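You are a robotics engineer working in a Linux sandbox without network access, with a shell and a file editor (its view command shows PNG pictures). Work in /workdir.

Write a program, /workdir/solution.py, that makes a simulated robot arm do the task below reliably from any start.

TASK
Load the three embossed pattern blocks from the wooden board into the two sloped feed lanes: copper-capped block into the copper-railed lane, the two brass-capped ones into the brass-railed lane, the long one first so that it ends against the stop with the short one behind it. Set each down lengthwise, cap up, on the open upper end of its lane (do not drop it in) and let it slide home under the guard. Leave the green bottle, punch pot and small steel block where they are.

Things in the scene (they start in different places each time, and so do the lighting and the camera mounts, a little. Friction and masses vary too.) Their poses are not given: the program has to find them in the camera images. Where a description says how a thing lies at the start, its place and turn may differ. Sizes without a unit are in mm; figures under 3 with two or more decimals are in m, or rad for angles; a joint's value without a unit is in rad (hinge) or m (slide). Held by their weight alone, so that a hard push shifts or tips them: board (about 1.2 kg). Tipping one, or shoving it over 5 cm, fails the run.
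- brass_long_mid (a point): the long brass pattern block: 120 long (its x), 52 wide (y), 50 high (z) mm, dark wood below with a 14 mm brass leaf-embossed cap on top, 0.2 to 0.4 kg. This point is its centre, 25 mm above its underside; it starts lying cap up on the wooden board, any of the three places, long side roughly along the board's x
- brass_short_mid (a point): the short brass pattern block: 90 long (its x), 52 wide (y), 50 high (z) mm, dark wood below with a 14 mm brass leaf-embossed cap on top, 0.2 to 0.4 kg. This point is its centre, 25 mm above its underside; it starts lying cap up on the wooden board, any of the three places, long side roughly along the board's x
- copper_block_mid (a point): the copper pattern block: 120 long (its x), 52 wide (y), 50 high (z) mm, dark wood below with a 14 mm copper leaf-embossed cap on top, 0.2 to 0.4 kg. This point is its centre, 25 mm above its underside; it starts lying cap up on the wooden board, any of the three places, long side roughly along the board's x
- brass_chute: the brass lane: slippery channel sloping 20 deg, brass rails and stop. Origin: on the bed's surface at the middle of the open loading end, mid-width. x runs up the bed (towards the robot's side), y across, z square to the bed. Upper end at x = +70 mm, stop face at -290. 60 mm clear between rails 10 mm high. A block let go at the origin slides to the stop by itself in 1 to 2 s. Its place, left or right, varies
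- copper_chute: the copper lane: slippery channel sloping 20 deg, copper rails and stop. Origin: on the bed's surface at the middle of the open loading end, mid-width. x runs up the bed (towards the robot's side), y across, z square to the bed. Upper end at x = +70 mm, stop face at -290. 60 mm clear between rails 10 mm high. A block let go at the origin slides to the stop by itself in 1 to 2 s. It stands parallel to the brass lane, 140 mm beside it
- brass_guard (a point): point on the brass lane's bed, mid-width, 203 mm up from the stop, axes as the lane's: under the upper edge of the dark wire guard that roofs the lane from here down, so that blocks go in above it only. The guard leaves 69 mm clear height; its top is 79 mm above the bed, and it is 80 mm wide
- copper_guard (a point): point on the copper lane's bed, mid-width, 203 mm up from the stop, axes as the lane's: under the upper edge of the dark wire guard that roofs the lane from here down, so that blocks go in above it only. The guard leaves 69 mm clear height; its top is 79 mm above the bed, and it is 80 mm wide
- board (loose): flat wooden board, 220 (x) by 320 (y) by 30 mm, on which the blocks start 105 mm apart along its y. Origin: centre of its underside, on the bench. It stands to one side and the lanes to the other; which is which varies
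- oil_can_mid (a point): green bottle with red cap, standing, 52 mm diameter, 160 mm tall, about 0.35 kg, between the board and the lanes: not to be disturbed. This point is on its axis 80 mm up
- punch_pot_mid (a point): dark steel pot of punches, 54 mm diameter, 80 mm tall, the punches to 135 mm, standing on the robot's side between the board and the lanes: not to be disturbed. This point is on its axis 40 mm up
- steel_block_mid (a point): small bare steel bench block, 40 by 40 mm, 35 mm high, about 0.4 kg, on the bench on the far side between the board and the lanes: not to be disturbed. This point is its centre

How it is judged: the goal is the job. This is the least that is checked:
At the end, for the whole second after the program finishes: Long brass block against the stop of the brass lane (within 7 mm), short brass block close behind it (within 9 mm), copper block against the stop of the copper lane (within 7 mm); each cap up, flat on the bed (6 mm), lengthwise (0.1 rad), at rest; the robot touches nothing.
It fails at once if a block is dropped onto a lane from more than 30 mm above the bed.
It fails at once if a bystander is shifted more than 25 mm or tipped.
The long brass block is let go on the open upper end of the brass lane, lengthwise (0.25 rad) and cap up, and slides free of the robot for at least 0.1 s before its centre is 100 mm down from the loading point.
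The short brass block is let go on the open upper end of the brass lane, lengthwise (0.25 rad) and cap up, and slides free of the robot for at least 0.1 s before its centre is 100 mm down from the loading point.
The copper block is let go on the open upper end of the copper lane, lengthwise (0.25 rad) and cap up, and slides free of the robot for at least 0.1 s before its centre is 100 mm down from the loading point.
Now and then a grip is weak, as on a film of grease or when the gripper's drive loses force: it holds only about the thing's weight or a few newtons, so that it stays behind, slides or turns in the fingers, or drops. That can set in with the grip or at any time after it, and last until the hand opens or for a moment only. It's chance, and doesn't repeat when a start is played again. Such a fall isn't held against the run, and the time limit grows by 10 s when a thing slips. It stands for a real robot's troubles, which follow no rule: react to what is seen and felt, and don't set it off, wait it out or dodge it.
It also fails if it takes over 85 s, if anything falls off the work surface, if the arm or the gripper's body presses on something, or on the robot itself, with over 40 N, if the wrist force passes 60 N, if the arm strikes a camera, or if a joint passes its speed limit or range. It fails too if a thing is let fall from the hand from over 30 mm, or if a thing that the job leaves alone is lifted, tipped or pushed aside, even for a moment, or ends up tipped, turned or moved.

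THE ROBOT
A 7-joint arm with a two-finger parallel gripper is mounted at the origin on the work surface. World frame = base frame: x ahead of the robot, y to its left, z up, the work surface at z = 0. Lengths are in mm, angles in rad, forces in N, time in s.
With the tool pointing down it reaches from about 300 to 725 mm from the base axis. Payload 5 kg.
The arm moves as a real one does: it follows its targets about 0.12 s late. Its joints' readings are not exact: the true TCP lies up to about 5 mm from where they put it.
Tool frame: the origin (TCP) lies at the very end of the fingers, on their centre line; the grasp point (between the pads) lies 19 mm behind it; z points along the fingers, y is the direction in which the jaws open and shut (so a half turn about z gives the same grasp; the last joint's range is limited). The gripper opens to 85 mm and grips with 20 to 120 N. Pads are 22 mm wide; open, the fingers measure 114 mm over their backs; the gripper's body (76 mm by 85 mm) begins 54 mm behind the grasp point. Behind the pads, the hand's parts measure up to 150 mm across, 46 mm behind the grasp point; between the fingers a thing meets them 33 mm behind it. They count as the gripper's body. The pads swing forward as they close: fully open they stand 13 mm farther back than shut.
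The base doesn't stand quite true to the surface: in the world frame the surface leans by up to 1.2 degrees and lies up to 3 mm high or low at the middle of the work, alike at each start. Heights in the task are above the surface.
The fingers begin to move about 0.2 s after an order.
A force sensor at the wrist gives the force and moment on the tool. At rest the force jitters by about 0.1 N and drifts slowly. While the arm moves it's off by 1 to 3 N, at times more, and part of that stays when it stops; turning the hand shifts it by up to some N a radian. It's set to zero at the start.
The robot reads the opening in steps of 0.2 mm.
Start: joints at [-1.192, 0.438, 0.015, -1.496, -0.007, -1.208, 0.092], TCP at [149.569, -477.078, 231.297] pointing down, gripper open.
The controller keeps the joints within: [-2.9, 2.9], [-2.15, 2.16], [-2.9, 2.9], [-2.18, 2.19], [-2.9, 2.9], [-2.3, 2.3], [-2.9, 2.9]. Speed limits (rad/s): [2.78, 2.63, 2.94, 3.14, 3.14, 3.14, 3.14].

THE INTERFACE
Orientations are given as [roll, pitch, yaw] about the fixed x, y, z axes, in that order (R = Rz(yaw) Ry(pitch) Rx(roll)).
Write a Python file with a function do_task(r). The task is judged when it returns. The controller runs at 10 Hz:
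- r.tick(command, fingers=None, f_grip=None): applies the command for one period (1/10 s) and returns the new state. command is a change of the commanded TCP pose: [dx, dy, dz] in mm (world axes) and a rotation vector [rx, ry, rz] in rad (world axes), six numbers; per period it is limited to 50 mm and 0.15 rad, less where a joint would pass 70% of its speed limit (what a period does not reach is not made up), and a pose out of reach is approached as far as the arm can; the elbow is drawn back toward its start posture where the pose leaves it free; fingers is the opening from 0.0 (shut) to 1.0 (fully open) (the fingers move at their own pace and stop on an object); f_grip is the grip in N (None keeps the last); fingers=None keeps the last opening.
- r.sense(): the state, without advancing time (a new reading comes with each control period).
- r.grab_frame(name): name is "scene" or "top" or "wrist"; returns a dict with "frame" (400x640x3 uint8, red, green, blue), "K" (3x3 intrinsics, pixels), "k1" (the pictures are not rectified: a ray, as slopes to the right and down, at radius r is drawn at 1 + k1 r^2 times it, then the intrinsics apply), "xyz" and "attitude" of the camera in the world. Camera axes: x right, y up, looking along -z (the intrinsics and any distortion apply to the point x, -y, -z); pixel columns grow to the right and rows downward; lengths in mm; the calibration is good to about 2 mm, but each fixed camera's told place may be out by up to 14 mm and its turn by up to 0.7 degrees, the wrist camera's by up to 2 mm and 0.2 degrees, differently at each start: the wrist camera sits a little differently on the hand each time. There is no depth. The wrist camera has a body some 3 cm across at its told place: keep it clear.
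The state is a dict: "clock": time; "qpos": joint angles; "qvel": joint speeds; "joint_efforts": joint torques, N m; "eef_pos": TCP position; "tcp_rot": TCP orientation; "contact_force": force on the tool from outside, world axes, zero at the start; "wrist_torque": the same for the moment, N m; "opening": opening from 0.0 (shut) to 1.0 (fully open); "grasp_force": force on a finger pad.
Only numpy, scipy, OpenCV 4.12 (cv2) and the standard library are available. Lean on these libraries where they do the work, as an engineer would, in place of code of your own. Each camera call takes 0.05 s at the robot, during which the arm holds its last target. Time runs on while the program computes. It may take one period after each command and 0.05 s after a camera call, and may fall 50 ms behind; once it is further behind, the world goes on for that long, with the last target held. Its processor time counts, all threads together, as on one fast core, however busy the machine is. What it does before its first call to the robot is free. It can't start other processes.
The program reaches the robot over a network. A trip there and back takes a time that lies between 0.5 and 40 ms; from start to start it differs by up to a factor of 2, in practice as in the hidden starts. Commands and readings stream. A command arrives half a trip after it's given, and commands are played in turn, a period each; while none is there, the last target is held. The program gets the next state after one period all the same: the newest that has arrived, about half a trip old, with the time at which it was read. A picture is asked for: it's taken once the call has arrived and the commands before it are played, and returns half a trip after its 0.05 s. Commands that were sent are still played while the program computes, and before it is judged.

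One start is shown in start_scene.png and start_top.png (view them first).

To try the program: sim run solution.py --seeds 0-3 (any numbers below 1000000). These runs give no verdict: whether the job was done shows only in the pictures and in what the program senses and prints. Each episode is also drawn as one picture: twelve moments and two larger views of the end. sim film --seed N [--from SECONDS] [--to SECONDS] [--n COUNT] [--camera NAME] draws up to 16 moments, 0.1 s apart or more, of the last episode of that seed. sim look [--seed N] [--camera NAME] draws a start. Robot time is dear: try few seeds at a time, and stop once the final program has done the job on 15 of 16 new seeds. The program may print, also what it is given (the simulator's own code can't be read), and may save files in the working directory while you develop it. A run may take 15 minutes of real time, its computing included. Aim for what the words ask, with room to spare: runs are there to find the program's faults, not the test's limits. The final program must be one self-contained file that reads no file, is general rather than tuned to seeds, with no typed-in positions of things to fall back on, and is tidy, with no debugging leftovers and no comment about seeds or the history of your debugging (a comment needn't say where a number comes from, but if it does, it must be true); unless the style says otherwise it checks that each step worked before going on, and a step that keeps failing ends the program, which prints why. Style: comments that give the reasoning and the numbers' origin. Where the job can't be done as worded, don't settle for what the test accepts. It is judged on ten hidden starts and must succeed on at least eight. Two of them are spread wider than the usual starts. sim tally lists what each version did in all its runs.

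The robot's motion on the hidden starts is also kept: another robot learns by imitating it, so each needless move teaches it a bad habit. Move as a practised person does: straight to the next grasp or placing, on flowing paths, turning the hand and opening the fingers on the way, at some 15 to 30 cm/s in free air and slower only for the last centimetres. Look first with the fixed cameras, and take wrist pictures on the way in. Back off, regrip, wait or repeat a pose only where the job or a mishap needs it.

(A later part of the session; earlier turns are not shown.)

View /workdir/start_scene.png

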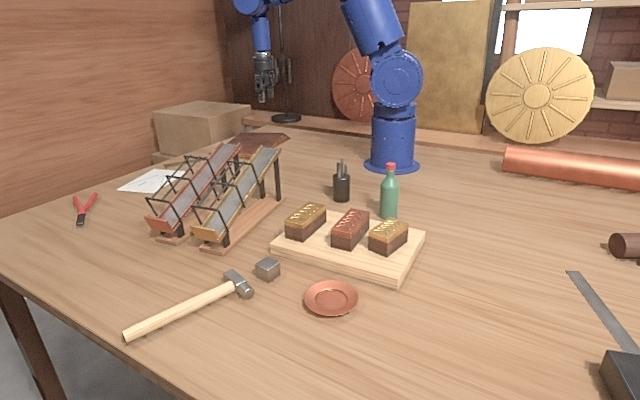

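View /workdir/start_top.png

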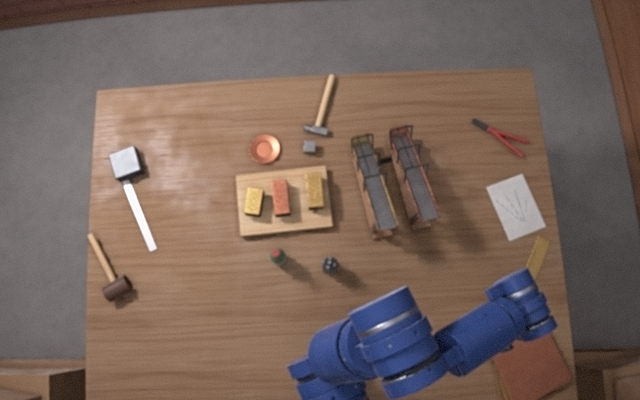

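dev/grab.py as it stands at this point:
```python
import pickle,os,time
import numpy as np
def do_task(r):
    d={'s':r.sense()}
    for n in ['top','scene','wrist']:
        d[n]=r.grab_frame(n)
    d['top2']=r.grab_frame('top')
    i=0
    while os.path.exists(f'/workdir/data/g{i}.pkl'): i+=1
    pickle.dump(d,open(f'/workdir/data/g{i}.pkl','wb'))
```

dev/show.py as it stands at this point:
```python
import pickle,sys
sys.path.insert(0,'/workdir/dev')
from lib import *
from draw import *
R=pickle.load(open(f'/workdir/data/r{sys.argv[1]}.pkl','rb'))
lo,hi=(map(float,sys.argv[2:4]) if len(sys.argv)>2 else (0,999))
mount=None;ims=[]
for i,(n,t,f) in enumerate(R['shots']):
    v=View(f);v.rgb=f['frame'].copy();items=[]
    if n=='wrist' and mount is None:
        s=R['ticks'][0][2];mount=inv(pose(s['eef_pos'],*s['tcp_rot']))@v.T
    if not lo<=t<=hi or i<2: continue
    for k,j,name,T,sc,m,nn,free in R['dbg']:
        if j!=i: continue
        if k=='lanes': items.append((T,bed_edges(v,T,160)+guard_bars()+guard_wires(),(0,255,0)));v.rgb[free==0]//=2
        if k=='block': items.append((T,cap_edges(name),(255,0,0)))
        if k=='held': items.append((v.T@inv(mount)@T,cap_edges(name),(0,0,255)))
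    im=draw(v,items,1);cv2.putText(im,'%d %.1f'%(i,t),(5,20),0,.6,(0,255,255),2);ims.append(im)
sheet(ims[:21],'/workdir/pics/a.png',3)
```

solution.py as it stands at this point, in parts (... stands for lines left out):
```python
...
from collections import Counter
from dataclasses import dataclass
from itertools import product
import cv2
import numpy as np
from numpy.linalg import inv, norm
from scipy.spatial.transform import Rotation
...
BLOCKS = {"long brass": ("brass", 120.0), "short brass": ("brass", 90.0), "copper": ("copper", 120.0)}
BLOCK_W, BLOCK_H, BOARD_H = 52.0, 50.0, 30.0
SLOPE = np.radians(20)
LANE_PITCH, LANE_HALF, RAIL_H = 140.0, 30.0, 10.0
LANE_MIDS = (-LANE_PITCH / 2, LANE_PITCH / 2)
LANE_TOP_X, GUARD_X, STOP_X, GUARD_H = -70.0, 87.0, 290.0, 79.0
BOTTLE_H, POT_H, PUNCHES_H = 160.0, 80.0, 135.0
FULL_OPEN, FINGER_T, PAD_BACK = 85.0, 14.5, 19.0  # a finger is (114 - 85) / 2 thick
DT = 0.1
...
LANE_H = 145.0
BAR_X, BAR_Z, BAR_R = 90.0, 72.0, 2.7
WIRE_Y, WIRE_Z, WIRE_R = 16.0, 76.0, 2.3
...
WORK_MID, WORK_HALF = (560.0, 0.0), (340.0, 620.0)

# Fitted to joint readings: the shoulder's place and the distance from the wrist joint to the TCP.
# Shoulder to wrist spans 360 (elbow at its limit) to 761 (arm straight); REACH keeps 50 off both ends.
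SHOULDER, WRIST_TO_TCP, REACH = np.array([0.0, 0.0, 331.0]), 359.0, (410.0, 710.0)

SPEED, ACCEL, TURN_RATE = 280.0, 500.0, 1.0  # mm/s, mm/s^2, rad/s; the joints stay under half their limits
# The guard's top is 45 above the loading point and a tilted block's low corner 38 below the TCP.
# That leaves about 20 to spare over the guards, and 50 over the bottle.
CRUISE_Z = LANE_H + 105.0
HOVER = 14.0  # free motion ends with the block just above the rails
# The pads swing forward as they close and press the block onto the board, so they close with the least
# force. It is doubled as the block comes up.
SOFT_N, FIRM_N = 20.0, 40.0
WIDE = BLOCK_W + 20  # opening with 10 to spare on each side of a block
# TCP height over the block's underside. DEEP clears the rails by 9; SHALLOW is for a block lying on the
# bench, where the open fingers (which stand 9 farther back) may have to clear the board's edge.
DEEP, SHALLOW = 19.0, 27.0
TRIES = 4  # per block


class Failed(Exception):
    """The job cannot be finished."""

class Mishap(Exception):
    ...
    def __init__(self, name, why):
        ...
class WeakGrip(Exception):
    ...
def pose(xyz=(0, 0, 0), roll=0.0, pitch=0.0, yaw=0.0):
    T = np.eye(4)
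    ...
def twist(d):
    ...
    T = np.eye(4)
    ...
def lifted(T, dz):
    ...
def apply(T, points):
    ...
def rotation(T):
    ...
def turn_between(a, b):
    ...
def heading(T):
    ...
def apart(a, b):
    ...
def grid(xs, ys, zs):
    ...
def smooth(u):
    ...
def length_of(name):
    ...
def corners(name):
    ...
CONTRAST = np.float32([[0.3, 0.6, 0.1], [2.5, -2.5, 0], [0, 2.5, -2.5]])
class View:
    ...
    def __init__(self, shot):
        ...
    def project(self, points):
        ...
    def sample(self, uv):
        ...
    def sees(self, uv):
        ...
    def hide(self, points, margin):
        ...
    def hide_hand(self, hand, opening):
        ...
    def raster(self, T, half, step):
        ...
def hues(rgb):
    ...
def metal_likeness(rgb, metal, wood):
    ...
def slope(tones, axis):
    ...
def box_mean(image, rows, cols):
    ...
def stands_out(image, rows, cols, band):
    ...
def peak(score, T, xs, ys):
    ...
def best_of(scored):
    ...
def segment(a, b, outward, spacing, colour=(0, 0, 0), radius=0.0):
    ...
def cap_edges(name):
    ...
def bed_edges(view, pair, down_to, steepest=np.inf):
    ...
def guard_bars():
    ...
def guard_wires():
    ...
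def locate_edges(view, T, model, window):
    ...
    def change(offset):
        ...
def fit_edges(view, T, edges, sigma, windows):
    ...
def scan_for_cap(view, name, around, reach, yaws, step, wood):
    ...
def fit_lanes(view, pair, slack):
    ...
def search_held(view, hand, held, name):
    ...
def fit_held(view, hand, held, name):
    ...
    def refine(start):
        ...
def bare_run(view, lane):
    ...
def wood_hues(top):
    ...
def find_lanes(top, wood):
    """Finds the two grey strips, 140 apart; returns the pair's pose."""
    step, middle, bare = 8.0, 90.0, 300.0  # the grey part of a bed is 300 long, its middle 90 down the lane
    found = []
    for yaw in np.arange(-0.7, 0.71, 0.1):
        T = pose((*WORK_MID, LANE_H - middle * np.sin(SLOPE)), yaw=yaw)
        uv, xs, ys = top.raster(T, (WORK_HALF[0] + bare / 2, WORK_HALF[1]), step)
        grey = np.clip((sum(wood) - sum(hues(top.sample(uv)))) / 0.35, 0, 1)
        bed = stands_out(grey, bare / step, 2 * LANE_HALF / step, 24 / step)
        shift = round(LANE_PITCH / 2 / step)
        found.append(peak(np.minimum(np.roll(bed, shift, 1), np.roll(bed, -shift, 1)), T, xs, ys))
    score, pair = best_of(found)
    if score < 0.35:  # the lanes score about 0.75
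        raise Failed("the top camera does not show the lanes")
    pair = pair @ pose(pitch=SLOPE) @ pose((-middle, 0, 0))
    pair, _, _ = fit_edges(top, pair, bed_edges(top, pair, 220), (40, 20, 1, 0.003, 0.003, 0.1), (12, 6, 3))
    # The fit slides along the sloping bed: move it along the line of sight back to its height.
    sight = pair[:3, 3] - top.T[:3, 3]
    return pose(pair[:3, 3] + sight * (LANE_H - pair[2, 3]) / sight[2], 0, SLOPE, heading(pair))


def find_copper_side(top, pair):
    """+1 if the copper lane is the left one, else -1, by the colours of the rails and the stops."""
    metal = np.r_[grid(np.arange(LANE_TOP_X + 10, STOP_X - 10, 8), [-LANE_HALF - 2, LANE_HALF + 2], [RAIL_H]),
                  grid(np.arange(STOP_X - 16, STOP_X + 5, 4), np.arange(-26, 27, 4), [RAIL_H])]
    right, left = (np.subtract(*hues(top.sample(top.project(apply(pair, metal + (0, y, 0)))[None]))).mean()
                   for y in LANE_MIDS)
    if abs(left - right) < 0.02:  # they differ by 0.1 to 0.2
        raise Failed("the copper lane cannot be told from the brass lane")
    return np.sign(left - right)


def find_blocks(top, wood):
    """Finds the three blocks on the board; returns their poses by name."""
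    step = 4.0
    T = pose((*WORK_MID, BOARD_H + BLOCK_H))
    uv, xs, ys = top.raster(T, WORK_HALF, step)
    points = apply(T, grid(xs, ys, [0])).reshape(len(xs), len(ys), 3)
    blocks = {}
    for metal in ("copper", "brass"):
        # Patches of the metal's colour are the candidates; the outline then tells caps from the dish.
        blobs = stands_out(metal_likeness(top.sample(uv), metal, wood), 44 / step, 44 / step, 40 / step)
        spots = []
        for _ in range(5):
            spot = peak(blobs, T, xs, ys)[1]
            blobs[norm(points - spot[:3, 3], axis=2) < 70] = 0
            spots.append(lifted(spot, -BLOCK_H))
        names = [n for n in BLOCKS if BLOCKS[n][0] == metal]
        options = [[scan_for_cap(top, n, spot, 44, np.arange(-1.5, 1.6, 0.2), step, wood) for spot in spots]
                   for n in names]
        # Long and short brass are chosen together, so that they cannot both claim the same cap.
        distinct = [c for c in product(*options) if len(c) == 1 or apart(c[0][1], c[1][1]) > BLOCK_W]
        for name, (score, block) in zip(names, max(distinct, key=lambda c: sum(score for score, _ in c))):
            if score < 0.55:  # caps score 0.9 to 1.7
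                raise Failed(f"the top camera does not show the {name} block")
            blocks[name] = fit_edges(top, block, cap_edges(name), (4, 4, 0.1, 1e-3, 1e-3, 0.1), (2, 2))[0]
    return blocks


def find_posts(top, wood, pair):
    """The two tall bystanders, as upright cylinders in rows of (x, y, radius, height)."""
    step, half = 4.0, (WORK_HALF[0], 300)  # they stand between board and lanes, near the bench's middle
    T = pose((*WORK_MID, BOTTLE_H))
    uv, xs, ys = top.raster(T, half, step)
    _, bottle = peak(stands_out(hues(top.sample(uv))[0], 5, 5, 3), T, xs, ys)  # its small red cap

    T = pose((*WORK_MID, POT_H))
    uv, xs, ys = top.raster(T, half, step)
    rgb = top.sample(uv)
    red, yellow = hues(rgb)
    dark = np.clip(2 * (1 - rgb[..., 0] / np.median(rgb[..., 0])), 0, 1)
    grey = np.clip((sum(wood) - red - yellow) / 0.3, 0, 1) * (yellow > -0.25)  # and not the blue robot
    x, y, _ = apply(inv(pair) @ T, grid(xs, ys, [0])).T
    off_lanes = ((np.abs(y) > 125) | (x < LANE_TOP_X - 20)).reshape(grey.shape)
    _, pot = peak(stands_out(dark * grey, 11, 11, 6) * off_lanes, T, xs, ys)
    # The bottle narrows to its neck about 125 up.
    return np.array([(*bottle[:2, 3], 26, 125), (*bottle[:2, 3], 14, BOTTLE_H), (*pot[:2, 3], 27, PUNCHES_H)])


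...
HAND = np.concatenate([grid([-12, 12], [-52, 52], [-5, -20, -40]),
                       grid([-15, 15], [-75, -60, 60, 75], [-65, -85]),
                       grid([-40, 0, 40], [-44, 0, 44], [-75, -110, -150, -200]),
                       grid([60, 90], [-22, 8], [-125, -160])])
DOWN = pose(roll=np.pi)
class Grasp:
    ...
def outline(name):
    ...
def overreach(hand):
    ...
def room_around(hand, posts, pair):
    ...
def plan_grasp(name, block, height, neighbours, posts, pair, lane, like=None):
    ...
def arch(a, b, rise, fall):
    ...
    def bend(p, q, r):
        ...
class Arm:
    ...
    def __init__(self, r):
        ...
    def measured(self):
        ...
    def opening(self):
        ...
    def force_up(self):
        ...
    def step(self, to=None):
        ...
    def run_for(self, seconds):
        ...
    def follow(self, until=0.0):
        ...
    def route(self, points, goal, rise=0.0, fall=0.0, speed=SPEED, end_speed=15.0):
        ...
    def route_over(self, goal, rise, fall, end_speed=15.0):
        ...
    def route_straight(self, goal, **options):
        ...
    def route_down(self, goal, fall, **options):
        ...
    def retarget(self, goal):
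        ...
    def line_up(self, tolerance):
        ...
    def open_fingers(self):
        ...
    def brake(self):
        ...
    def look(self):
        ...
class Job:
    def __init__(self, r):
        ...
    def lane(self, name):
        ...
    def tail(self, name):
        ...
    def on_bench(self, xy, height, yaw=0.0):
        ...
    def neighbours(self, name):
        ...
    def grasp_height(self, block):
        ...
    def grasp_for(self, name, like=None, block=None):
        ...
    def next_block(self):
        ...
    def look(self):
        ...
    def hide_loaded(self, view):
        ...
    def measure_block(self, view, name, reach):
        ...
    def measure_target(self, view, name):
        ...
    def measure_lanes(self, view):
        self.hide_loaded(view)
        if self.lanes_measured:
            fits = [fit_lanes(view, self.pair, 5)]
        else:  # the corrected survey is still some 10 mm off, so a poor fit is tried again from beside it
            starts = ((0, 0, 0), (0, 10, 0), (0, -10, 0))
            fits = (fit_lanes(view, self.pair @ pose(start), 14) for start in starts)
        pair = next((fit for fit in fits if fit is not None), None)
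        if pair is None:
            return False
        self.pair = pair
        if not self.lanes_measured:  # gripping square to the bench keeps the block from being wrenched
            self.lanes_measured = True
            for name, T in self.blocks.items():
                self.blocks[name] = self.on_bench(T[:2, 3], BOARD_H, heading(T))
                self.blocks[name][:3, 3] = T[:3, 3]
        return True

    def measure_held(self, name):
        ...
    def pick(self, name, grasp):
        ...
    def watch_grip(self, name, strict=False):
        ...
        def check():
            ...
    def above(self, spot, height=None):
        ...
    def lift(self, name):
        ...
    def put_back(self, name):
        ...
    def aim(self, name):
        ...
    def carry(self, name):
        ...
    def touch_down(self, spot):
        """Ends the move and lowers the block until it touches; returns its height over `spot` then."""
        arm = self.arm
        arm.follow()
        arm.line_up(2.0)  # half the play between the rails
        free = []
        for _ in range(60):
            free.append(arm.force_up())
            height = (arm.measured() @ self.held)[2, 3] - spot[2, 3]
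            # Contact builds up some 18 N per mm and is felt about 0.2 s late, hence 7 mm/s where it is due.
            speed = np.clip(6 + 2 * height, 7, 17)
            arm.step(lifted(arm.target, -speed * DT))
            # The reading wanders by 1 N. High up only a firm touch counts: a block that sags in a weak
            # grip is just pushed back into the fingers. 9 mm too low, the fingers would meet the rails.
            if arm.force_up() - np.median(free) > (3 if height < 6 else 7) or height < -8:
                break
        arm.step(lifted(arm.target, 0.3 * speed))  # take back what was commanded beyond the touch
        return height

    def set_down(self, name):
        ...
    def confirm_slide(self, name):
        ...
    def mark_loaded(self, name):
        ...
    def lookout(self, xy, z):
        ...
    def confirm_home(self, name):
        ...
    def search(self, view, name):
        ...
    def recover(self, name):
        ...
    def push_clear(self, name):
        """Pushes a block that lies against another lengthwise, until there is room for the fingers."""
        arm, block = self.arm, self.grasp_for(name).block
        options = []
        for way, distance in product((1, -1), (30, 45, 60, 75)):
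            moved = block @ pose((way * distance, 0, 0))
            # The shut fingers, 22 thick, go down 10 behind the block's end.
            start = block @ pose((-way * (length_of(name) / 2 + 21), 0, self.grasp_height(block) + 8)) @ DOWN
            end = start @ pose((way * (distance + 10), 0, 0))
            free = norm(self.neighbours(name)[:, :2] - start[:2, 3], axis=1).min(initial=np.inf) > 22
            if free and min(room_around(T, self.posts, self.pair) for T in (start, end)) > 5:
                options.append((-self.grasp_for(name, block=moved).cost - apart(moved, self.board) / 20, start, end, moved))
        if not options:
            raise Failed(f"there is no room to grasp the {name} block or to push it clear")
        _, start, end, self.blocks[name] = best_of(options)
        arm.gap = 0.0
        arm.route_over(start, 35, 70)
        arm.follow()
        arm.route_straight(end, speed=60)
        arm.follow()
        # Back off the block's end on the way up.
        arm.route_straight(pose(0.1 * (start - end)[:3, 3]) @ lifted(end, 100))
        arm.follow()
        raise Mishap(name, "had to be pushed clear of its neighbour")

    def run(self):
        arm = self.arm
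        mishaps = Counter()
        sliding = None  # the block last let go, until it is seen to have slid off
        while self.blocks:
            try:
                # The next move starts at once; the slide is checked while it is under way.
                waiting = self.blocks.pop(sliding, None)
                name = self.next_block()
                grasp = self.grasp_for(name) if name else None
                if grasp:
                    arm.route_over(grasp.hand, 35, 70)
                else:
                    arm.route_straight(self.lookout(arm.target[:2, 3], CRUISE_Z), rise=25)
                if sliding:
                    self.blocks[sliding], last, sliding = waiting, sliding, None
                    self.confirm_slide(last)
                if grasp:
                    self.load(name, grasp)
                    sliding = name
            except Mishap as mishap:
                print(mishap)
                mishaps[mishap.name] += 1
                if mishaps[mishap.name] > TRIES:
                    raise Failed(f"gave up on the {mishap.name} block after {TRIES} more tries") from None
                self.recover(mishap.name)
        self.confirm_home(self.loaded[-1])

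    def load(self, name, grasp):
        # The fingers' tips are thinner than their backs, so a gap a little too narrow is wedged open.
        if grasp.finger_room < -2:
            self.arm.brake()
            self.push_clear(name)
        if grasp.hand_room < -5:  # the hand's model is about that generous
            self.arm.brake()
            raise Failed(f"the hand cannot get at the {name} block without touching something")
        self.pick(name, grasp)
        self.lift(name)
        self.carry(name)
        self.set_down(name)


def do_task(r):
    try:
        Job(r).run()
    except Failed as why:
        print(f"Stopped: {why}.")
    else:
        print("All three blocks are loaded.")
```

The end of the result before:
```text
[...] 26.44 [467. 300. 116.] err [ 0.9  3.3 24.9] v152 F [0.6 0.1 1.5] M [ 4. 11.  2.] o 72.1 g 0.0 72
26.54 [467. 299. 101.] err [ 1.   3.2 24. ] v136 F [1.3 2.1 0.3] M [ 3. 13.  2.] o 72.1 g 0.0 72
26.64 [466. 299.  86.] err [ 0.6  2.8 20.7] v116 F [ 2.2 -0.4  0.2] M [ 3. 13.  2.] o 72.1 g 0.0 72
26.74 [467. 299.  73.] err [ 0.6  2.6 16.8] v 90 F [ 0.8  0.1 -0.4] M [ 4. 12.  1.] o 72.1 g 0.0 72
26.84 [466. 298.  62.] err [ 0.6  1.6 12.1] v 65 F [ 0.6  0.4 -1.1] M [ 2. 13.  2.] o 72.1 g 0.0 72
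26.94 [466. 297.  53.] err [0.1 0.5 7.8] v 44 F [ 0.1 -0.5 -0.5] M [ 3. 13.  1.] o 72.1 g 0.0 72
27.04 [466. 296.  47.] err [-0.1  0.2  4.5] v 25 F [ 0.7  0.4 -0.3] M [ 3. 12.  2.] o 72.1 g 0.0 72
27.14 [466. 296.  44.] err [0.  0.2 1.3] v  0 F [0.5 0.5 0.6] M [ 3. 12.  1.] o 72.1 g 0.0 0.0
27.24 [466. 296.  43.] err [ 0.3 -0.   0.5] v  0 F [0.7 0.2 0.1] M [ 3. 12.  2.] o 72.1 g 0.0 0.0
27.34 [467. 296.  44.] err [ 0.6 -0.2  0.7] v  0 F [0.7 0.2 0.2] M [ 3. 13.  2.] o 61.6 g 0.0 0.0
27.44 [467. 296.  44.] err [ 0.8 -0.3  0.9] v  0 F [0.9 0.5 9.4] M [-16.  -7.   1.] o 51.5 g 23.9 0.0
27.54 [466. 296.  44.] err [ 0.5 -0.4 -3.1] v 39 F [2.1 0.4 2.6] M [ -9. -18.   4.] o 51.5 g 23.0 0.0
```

```bash
cd /workdir && python3 - <<'E'
s=open('solution.py').read()
def rep(a,b):
    global s
    assert s.count(a)==1,a
    s=s.replace(a,b)
rep("DEEP clears the rails by 9;","DEEP clears the rails by 12;")
rep("DEEP, SHALLOW = 19.0, 27.0","DEEP, SHALLOW = 22.0, 27.0")
rep("low corner 38 below the TCP","low corner 41 below the TCP")
rep("9 mm too low, the fingers would meet the rails.","10 too low, the fingers are about to meet the rails.")
rep("or height < -8:","or height < -10:")
rep('''                if grasp:
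                    arm.route_over(grasp.hand, 35, 70)
                else:
                    arm.route_straight(self.lookout(arm.target[:2, 3], CRUISE_Z), rise=25)
''','''                self.head_for(grasp)
''')
rep('''    def run(self):
        arm = self.arm
''','''    # The whole job.

    def head_for(self, grasp):
        """Plans the move to the next grasp or, if there is none, up to where the lanes can be checked."""
        arm = self.arm
        if grasp is None:
            arm.route_straight(self.lookout(arm.target[:2, 3], CRUISE_Z), rise=25)
        elif apart(arm.target, grasp.hand) < 50 and arm.target[2, 3] > grasp.hand[2, 3] + 70:
            arm.route_down(grasp.hand, 45)  # already over the block
        else:
            arm.route_over(grasp.hand, 35, 70)

    def load(self, name, grasp):
        # The fingers' tips are thinner than their backs, so a gap a little too narrow is wedged open.
        if grasp.finger_room < -2:
            self.arm.brake()
            self.push_clear(name)
        if grasp.hand_room < -5:  # HAND is made of boxes, whose corners stand out from the real hand
            self.arm.brake()
            raise Failed(f"the hand cannot get at the {name} block without touching something")
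        self.pick(name, grasp)
        self.lift(name)
        self.carry(name)
        self.set_down(name)

    def run(self):
''')
i=s.rindex("\n    def load(self, name, grasp):");j=s.index("\n\ndef do_task")
s=s[:i]+s[j:]
rep("The bottle narrows to its neck about 125 up.","Judged from the pictures, the bottle narrows to its neck about 125 up.")
open('solution.py','w').write(s)
E
tail -45 solution.py; awk 'length>120{print FILENAME": "FNR": "length}' solution.py
cat > dev/surv.py <<'E'
import pickle
exec(open('/workdir/solution.py').read().replace("    if score < 0.35:","    S.append(score)\n    if score < 0.35:").replace("            if score < 0.55:","            C.append(score)\n            if score < 0.55:").replace("    if abs(left - right) < 0.02","    D.append(abs(left-right))\n    if abs(left - right) < 0.02"))
S,C,D=[],[],[];np.set_printoptions(precision=0,suppress=True,linewidth=200)
for i in range(40):
    G=pickle.load(open(f'/workdir/data/g{i}.pkl','rb'))
    top=View(G['top']);w=wood_hues(top);p=find_lanes(top,w);c=find_copper_side(top,p);b=find_blocks(top,w);po=find_posts(top,w,p)
    nb=lambda n:np.vstack([apply(T,outline(m)) for m,T in b.items() if m!=n])
    g=[plan_grasp(n,T,DEEP,nb(n),po,p,p@pose((0,c*70*(1 if n=='copper' else -1),0))) for n,T in b.items()]
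    print(i,p[:2,3],round(heading(p),2),po[0,:2],po[2,:2],np.array([T[:2,3] for T in b.values()]).ravel(),np.array([[x.cost,x.finger_room,x.hand_room] for x in g]).ravel())
np.set_printoptions(precision=2)
for a in S,C,D: print(np.percentile(a,[0,50,100]))
E
python3 dev/surv.py
```

```text
    def load(self, name, grasp):
        # The fingers' tips are thinner than their backs, so a gap a little too narrow is wedged open.
        if grasp.finger_room < -2:
            self.arm.brake()
            self.push_clear(name)
        if grasp.hand_room < -5:  # HAND is made of boxes, whose corners stand out from the real hand
            self.arm.brake()
            raise Failed(f"the hand cannot get at the {name} block without touching something")
        self.pick(name, grasp)
        self.lift(name)
        self.carry(name)
        self.set_down(name)

    def run(self):
        mishaps = Counter()
        sliding = None  # the block last let go, until it is seen to have slid off
        while self.blocks:
            try:
                # The next move starts at once; the slide is checked while it is under way.
                waiting = self.blocks.pop(sliding, None)
                name = self.next_block()
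                grasp = self.grasp_for(name) if name else None
                self.head_for(grasp)
                if sliding:
                    self.blocks[sliding], last, sliding = waiting, sliding, None
                    self.confirm_slide(last)
                if grasp:
                    self.load(name, grasp)
                    sliding = name
            except Mishap as mishap:
                print(mishap)
                mishaps[mishap.name] += 1
                if mishaps[mishap.name] > TRIES:
                    raise Failed(f"gave up on the {mishap.name} block after {TRIES} more tries") from None
                self.recover(mishap.name)
        self.confirm_home(self.loaded[-1])


def do_task(r):
    try:
        Job(r).run()
    except Failed as why:
        print(f"Stopped: {why}.")
    else:
        print("All three blocks are loaded.")
solution.py: 1096: 124
0 [ 533. -241.] 0.16 [726. -50.] [290. -74.] [537. 234. 487.  22. 543. 128.] [  1.  31. 246.   1.  50.  84.   1.  39. 167.]
1 [524. 161.] -0.18 [562. -10.] [394.  14.] [ 497.  -99.  487. -202.  463. -318.] [  0.  34.  33.   0.  35. 113.   0.  46. 223.]
2 [487. 239.] -0.15 [610.  30.] [418.  -2.] [ 654. -218.  702. -130.  606. -312.] [  1.  18. 142.   1.  30.  80.   2. 160. 251.]
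3 [ 490. -257.] 0.03 [730. -42.] [386.   6.] [549. 143. 570.  36. 563. 241.] [  1.  31. 109.   0.  32.  84.   0.  31. 189.]
4 [515. 279.] -0.16 [510.  98.] [ 274. -106.] [ 478. -117.  468. -243.  451.  -31.] [  0.  21. 107.   1.  57. 119.   4.  21.  56.]
5 [ 356. -293.] -0.08 [482.  -2.] [402.   6.] [547. 380. 527. 279. 585. 178.] [  0.  28. 283.   0.  33. 178.   2.  45. 108.]
6 [476. 306.] -0.04 [590. -10.] [406.  30.] [ 542. -233.  531. -327.  570. -133.] [  1.  25. 124.   0.  24. 223.   1.  33.  29.]
7 [ 368. -282.] -0.08 [586. -46.] [426. -26.] [529.  75. 533. 190. 589. 277.] [  1.  46.  33.   0.  16. 135.   0.  15. 222.]
8 [ 522. -196.] 0.1 [470. -26.] [402.  18.] [518. 389. 543. 291. 552. 168.] [  1.  32. 277.   0.  27. 203.   0.  56. 106.]
9 [449. 115.] 0.1 [538. -42.] [362. -66.] [ 618. -207.  607. -305.  532. -372.] [  1.  31.  82.   1.  17. 167.   1.  18. 225.]
10 [518. 188.] -0.14 [594.  -6.] [354.  58.] [ 413.  -45.  478. -249.  419. -151.] [  2.  14.  21.   1.  27. 181.   2. 160. 117.]
11 [473. 240.] -0.17 [586.  30.] [390. -18.] [ 464. -261.  538. -200.  462. -387.] [  2.  56. 132.   0.  12. 121.   1.  53. 271.]
12 [543. -98.] -0.09 [498.  66.] [406.  10.] [540. 338. 536. 202. 490. 429.] [  1.  26. 169.   1.  64.  37.   0.  31. 262.]
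13 [ 437. -240.] -0.07 [398. -50.] [310.  70.] [557.  54. 617. 147. 666. 234.] [  0.  43.  86.   1.  21. 188.   0.  30. 278.]
14 [ 470. -207.] 0.16 [658. -18.] [406.  38.] [537. 340. 532. 219. 500. 436.] [  1.  31. 222.   0.  52. 113.   0.  21. 301.]
15 [422. 227.] -0.15 [522.  42.] [422.  22.] [ 523.  -95.  558. -194.  561. -299.] [  1.  25.  36.   0.  29. 133.   1.  37. 245.]
16 [ 391. -257.] -0.06 [526. -62.] [422. -22.] [625. 137. 635. 251. 571.  45.] [  1.  38. 119.   0.  42. 225.   2.  34.  20.]
17 [510. 310.] -0.05 [586. -10.] [382.   6.] [ 485. -177.  462. -297.  416. -403.] [  2.  54.  90.   0.  49. 208.   1.  34. 303.]
18 [ 411. -326.] 0.0 [558. -26.] [294. -90.] [415. 287. 442. 180. 451.  78.] [  1.  42. 243.   1.  19. 135.   1.  27.  49.]
19 [ 552. -190.] -0.15 [574.  14.] [378. -10.] [601. 156. 572. 257. 619. 363.] [  1.  16.  42.   0.  31. 147.   1.  48. 253.]
20 [539. 319.] -0.14 [562.  26.] [390. -22.] [ 486. -285.  422. -376.  507. -168.] [  2.  41. 150.   0.  41. 248.   0.  47.  84.]
21 [ 508. -276.] -0.14 [718. -50.] [370. -30.] [421. 105. 476. 189. 533. 273.] [  2.  30.  68.   1.  24. 144.   0.  33. 238.]
22 [ 388. -294.] 0.05 [630. -18.] [382.  -6.] [585. 223. 543. 290. 571. 102.] [  1.  12. 137.   2.  11. 218.   0.  35.  38.]
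23 [558. 233.] -0.15 [550.   2.] [406.  26.] [ 499. -353.  537. -185.  549. -271.] [  0.  17. 259.   1.  18.  86.   1.  16. 173.]
24 [450. 137.] -0.04 [534. -38.] [418. -30.] [ 518. -377.  496. -281.  464. -189.] [  0.  27. 238.   0.  26. 145.   1.  21.  64.]
25 [ 527. -246.] 0.01 [618.  18.] [422. -26.] [524. 359. 510. 265. 457. 181.] [  1.  17. 274.   2.  21. 194.   2.  31. 115.]
26 [493. 144.] 0.07 [618. -10.] [386.  -2.] [ 508. -125.  538. -207.  490. -323.] [  0.  14.  68.   0.  12. 118.   1. 160. 240.]
27 [523. 314.] -0.15 [562. -18.] [438.  34.] [ 497. -339.  546. -258.  504. -140.] [  2.  21. 237.   2.  13. 136.   0.  40.  49.]
28 [ 484. -175.] -0.06 [650. -10.] [362.   6.] [517. 186. 536.  89. 440. 265.] [  1.  26. 130.   1.  22.  57.   3.  48. 170.]
29 [391. 272.] -0.08 [586.  34.] [402.  18.] [ 565. -177.  521. -401.  543. -270.] [  1.  14. 110.   0.  52. 329.   1.  26. 215.]
30 [443. 169.] 0.04 [530.  -2.] [410. -22.] [ 635. -189.  607. -268.  596. -376.] [  1.  17. 110.   1.  17. 174.   1.  37. 273.]
31 [ 451. -120.] -0.05 [602.  50.] [386.  66.] [484. 216. 523. 441. 469. 317.] [  0.  23.  72.   0.  67. 296.   1.  27. 162.]
32 [ 538. -278.] -0.01 [550. -38.] [430.  34.] [604. 192. 629.  94. 575. 292.] [  1.  20. 122.   0.  22.  48.   1.  23. 190.]
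33 [ 451. -248.] -0.09 [574. -42.] [434.  14.] [559. 405. 558. 301. 606. 217.] [  1.  31. 304.   1.  26. 205.   1.  25. 156.]
34 [414. 104.] 0.05 [ 670. -106.] [ 210. -262.] [ 545. -276.  468. -200.  556. -382.] [  1.  32. 119.   1.  29. 125.   1.  36. 210.]
35 [ 408. -249.] 0.18 [534.   2.] [362.  22.] [640. 234. 541. 419. 599. 329.] [  0.  32. 148.   0.  31. 315.   0.  24. 227.]
36 [399. 234.] -0.03 [494. -42.] [414.  26.] [ 554. -376.  513. -179.  536. -278.] [  0.  30. 236.   0.  33.  35.   1.  28. 139.]
37 [ 484. -297.] 0.08 [542. -18.] [414. -10.] [491. 413. 555. 196. 551. 310.] [  0.  47. 323.   1.  20. 106.   2.  67. 202.]
38 [479. 246.] 0.06 [650.  66.] [418. -10.] [ 567. -259.  556. -131.  644.  -75.] [  0.  30. 183.   2.  35.  91.   2.  31.  42.]
39 [ 389. -263.] -0.06 [398. -78.] [ 286. -106.] [570. 288. 521. 215. 506.  99.] [  1.  21. 305.   1.  21. 217.   2.  35. 110.]
[0.65 0.75 0.8 ]
[0.92 1.33 1.72]
[0.09 0.18 0.23]
```

```bash
cd /workdir && cat > dev/posts.py <<'E'
import pickle,sys
exec(open('/workdir/solution.py').read())
ims=[]
for i in map(int,sys.argv[1:]):
    G=pickle.load(open(f'/workdir/data/g{i}.pkl','rb'))
    top=View(G['top']);w=wood_hues(top);p=find_lanes(top,w);po=find_posts(top,w,p)
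    im=cv2.resize(G['top']['frame'][...,::-1],None,fx=2,fy=2)
    for q,h,c in((po[1],160,(0,255,0)),(po[2],80,(255,255,0))):
        cv2.circle(im,tuple((top.project(np.array([*q[:2],h]))*2).astype(int).tolist()),16,c,1)
    u=top.project(np.array([480.,0,80]))*2;x,y=int(u[0]),int(u[1]);im=im[max(0,y-190):max(0,y-190)+380,x-190:x+190].copy()
    cv2.putText(im,str(i),(5,20),0,.7,(0,255,255),2);ims.append(im)
cv2.imwrite('/workdir/pics/a.png',np.vstack([np.hstack(ims[k:k+4]) for k in range(0,len(ims),4)]))
E
python3 dev/posts.py 0 3 4 13 18 21 34 39 5 8 28 14
```

View /workdir/pics/a.png

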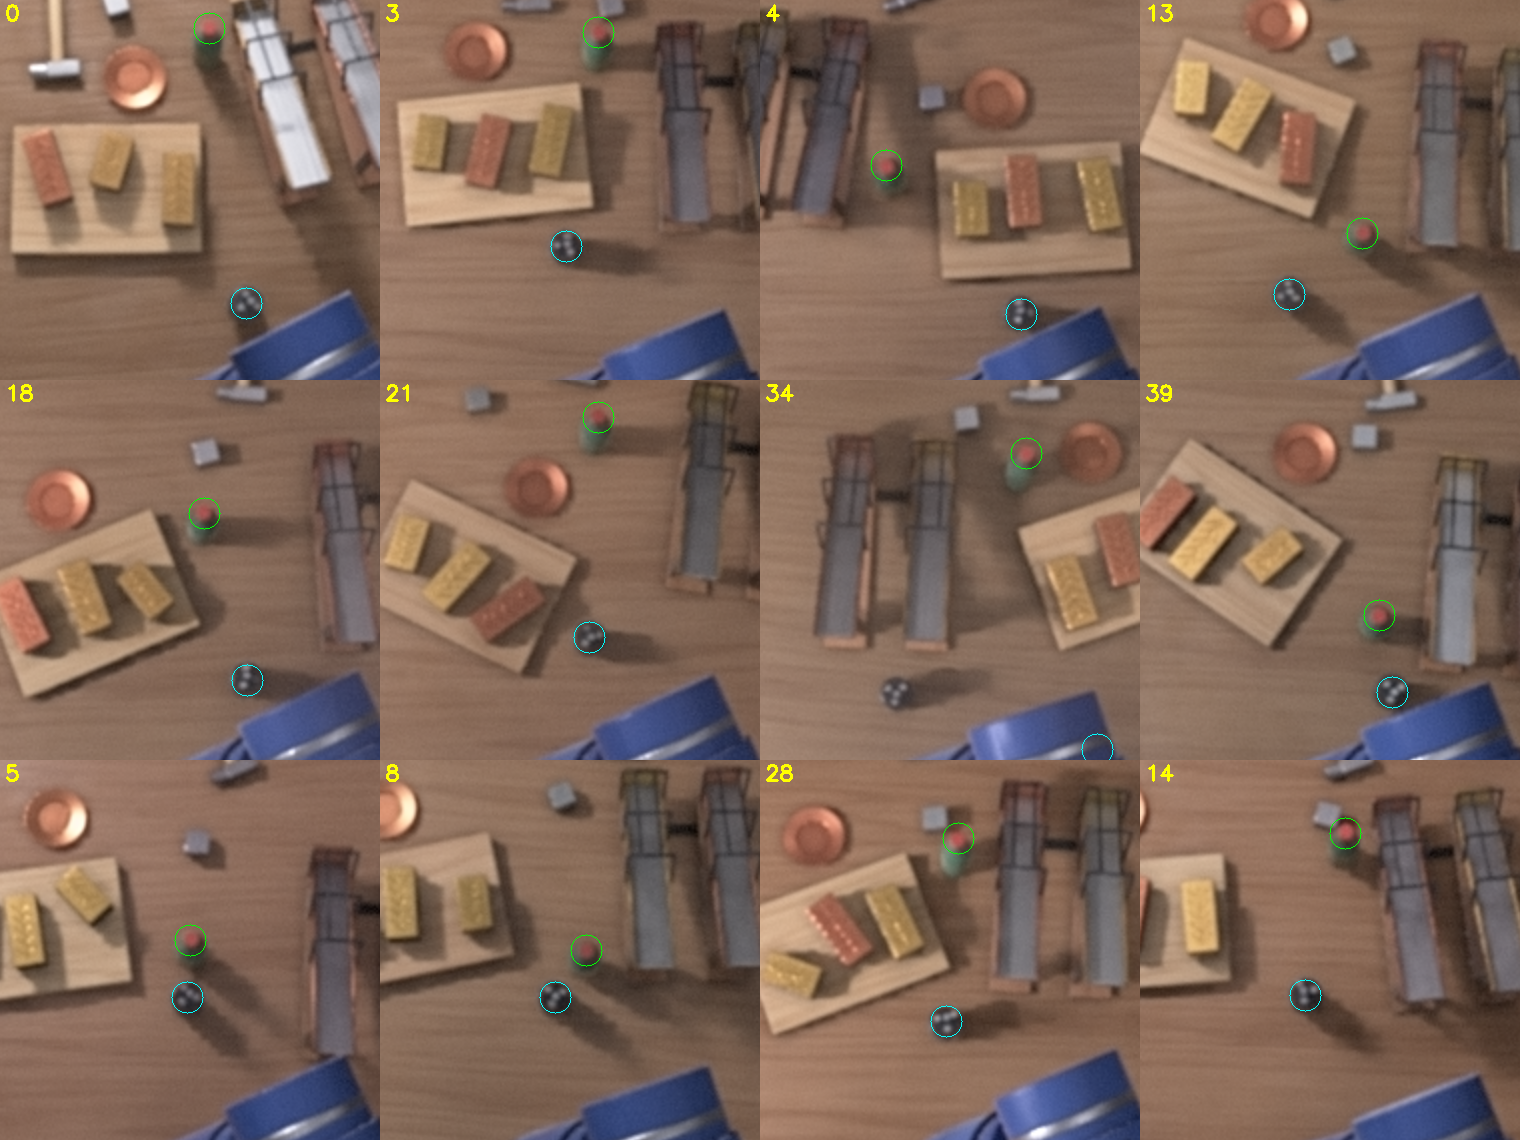

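```bash
cd /workdir && python3 - <<'E'
s=open('solution.py').read()
def rep(a,b):
    global s
    assert s.count(a)==1,a
    s=s.replace(a,b)
rep('''    grey = np.clip((sum(wood) - red - yellow) / 0.3, 0, 1) * (yellow > -0.25)  # and not the blue robot
''','''    robot = box_mean(np.float32(yellow < -0.25), 15, 15) > 0.3  # mostly blue, but it has grey bands too
    grey = np.clip((sum(wood) - red - yellow) / 0.3, 0, 1) * ~robot
''')
rep('''        if self.lanes_measured:
            fits = [fit_lanes(view, self.pair, 5)]
        else:  # the corrected survey is still some 10 mm off, so a poor fit is tried again from beside it
            starts = ((0, 0, 0), (0, 10, 0), (0, -10, 0))
            fits = (fit_lanes(view, self.pair @ pose(start), 14) for start in starts)
''','''        # The corrected survey is still some 10 mm off, so a poor fit is tried again from round about.
        starts = [((x, y, 0), 14) for x, y in ((0, 0), (-20, 0), (20, 0), (0, 12), (0, -12))]
        if self.lanes_measured:
            starts.insert(0, ((0, 0, 0), 5))
        fits = (fit_lanes(view, self.pair @ pose(start), slack) for start, slack in starts)
''')
rep('''                options.append((-self.grasp_for(name, block=moved).cost - apart(moved, self.board) / 20, start, end, moved))
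''','''                cost = self.grasp_for(name, block=moved).cost + apart(moved, self.board) / 20  # stay on the board
                options.append((-cost, start, end, moved))
''')
open('solution.py','w').write(s)
E
python3 dev/surv.py | cut -c1-60 | awk '{printf "%s\n",$0}' | sed -n '1p;5p;14p;19p;35p;40p'
cat > dev/occ.py <<'E'
import pickle,sys
exec(open('/workdir/solution.py').read())
np.set_printoptions(precision=0,suppress=True,linewidth=200);ims=[]
for i in (5,7,16,18,22,39,13,35,29,36,25,37,33,17):
    G=pickle.load(open(f'/workdir/data/g{i}.pkl','rb'));sh=G['top'];f=sh['frame']
    top=View(sh);w=wood_hues(top);p=find_lanes(top,w);c=find_copper_side(top,p);b=find_blocks(top,w)
    m=(f[...,2].astype(int)>f[...,0]+35).astype(np.uint8);m=cv2.morphologyEx(m,cv2.MORPH_CLOSE,np.ones((9,9)))
    n,l,st,_=cv2.connectedComponentsWithStats(m);m=l==1+st[1:,4].argmax();out=[]
    for d in (12,24,36):
        g=f.copy();mm=np.roll(m,-d,0);g[mm]=np.roll(f,-d,0)[mm];t=View({**sh,'frame':g})
        try:
            w2=wood_hues(t);q=find_lanes(t,w2);b2=find_blocks(t,w2);out.append(((inv(p)@q)[:2,3],int(find_copper_side(t,q)==c),round(max(apart(b[k],b2[k]) for k in b))))
        except Failed as e: out.append(str(e))
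    print(i,*out);ims.append(g[:300,150:550,::-1])
cv2.imwrite('/workdir/pics/a.png',np.vstack([np.hstack(ims[k:k+3]) for k in (0,3)]))
E
python3 dev/occ.py
```

View /workdir/pics/a.png

```text
0 [ 533. -241.] 0.16 [726. -50.] [286. -74.] [537. 234. 487.
4 [515. 279.] -0.16 [510.  98.] [ 274. -106.] [ 478. -117.  
13 [ 437. -240.] -0.07 [398. -50.] [310.  70.] [557.  54. 61
18 [ 411. -326.] 0.0 [558. -26.] [294. -90.] [415. 287. 442.
34 [414. 104.] 0.05 [ 670. -106.] [270.  66.] [ 545. -276.  
39 [ 389. -263.] -0.06 [398. -78.] [ 290. -102.] [570. 288. 
5 (array([-0.,  0.]), 1, 0) (array([0., 1.]), 1, 0) (array([31.,  2.]), 1, 0)
7 (array([-0., -0.]), 1, 0) (array([-0., -0.]), 1, 0) (array([31.,  2.]), 1, 0)
16 (array([0., 0.]), 1, 0) (array([-2., -1.]), 1, 0) (array([-2., -2.]), 1, 0)
18 (array([-0., -1.]), 1, 0) (array([-1., -2.]), 1, 0) (array([-1.,  0.]), 1, 0)
22 (array([0., 0.]), 1, 0) (array([-0.,  0.]), 1, 0) (array([7., 1.]), 1, 0)
39 (array([1., 1.]), 1, 0) (array([-1., -0.]), 1, 0) (array([-2., -0.]), 1, 1)
13 (array([-0., -0.]), 1, 0) (array([ 0., -0.]), 1, 0) (array([1., 2.]), 1, 0)
35 (array([0., 0.]), 1, 0) (array([-3.,  1.]), 1, 0) (array([-2., -0.]), 1, 0)
29 (array([0., 0.]), 1, 0) (array([0., 0.]), 1, 0) (array([0., 0.]), 1, 3)
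36 (array([-0.,  0.]), 1, 0) (array([-0.,  0.]), 1, 0) (array([-0.,  0.]), 1, 0)
25 (array([0., 0.]), 1, 0) (array([0., 0.]), 1, 0) (array([0., 0.]), 1, 0)
37 (array([0., 0.]), 1, 0) (array([0., 0.]), 1, 0) (array([0., 0.]), 1, 0)
33 (array([0., 0.]), 1, 0) (array([0., 0.]), 1, 0) (array([-1.,  1.]), 1, 0)
17 (array([0., 0.]), 1, 0) (array([0., 0.]), 1, 0) (array([0., 0.]), 1, 0)
```

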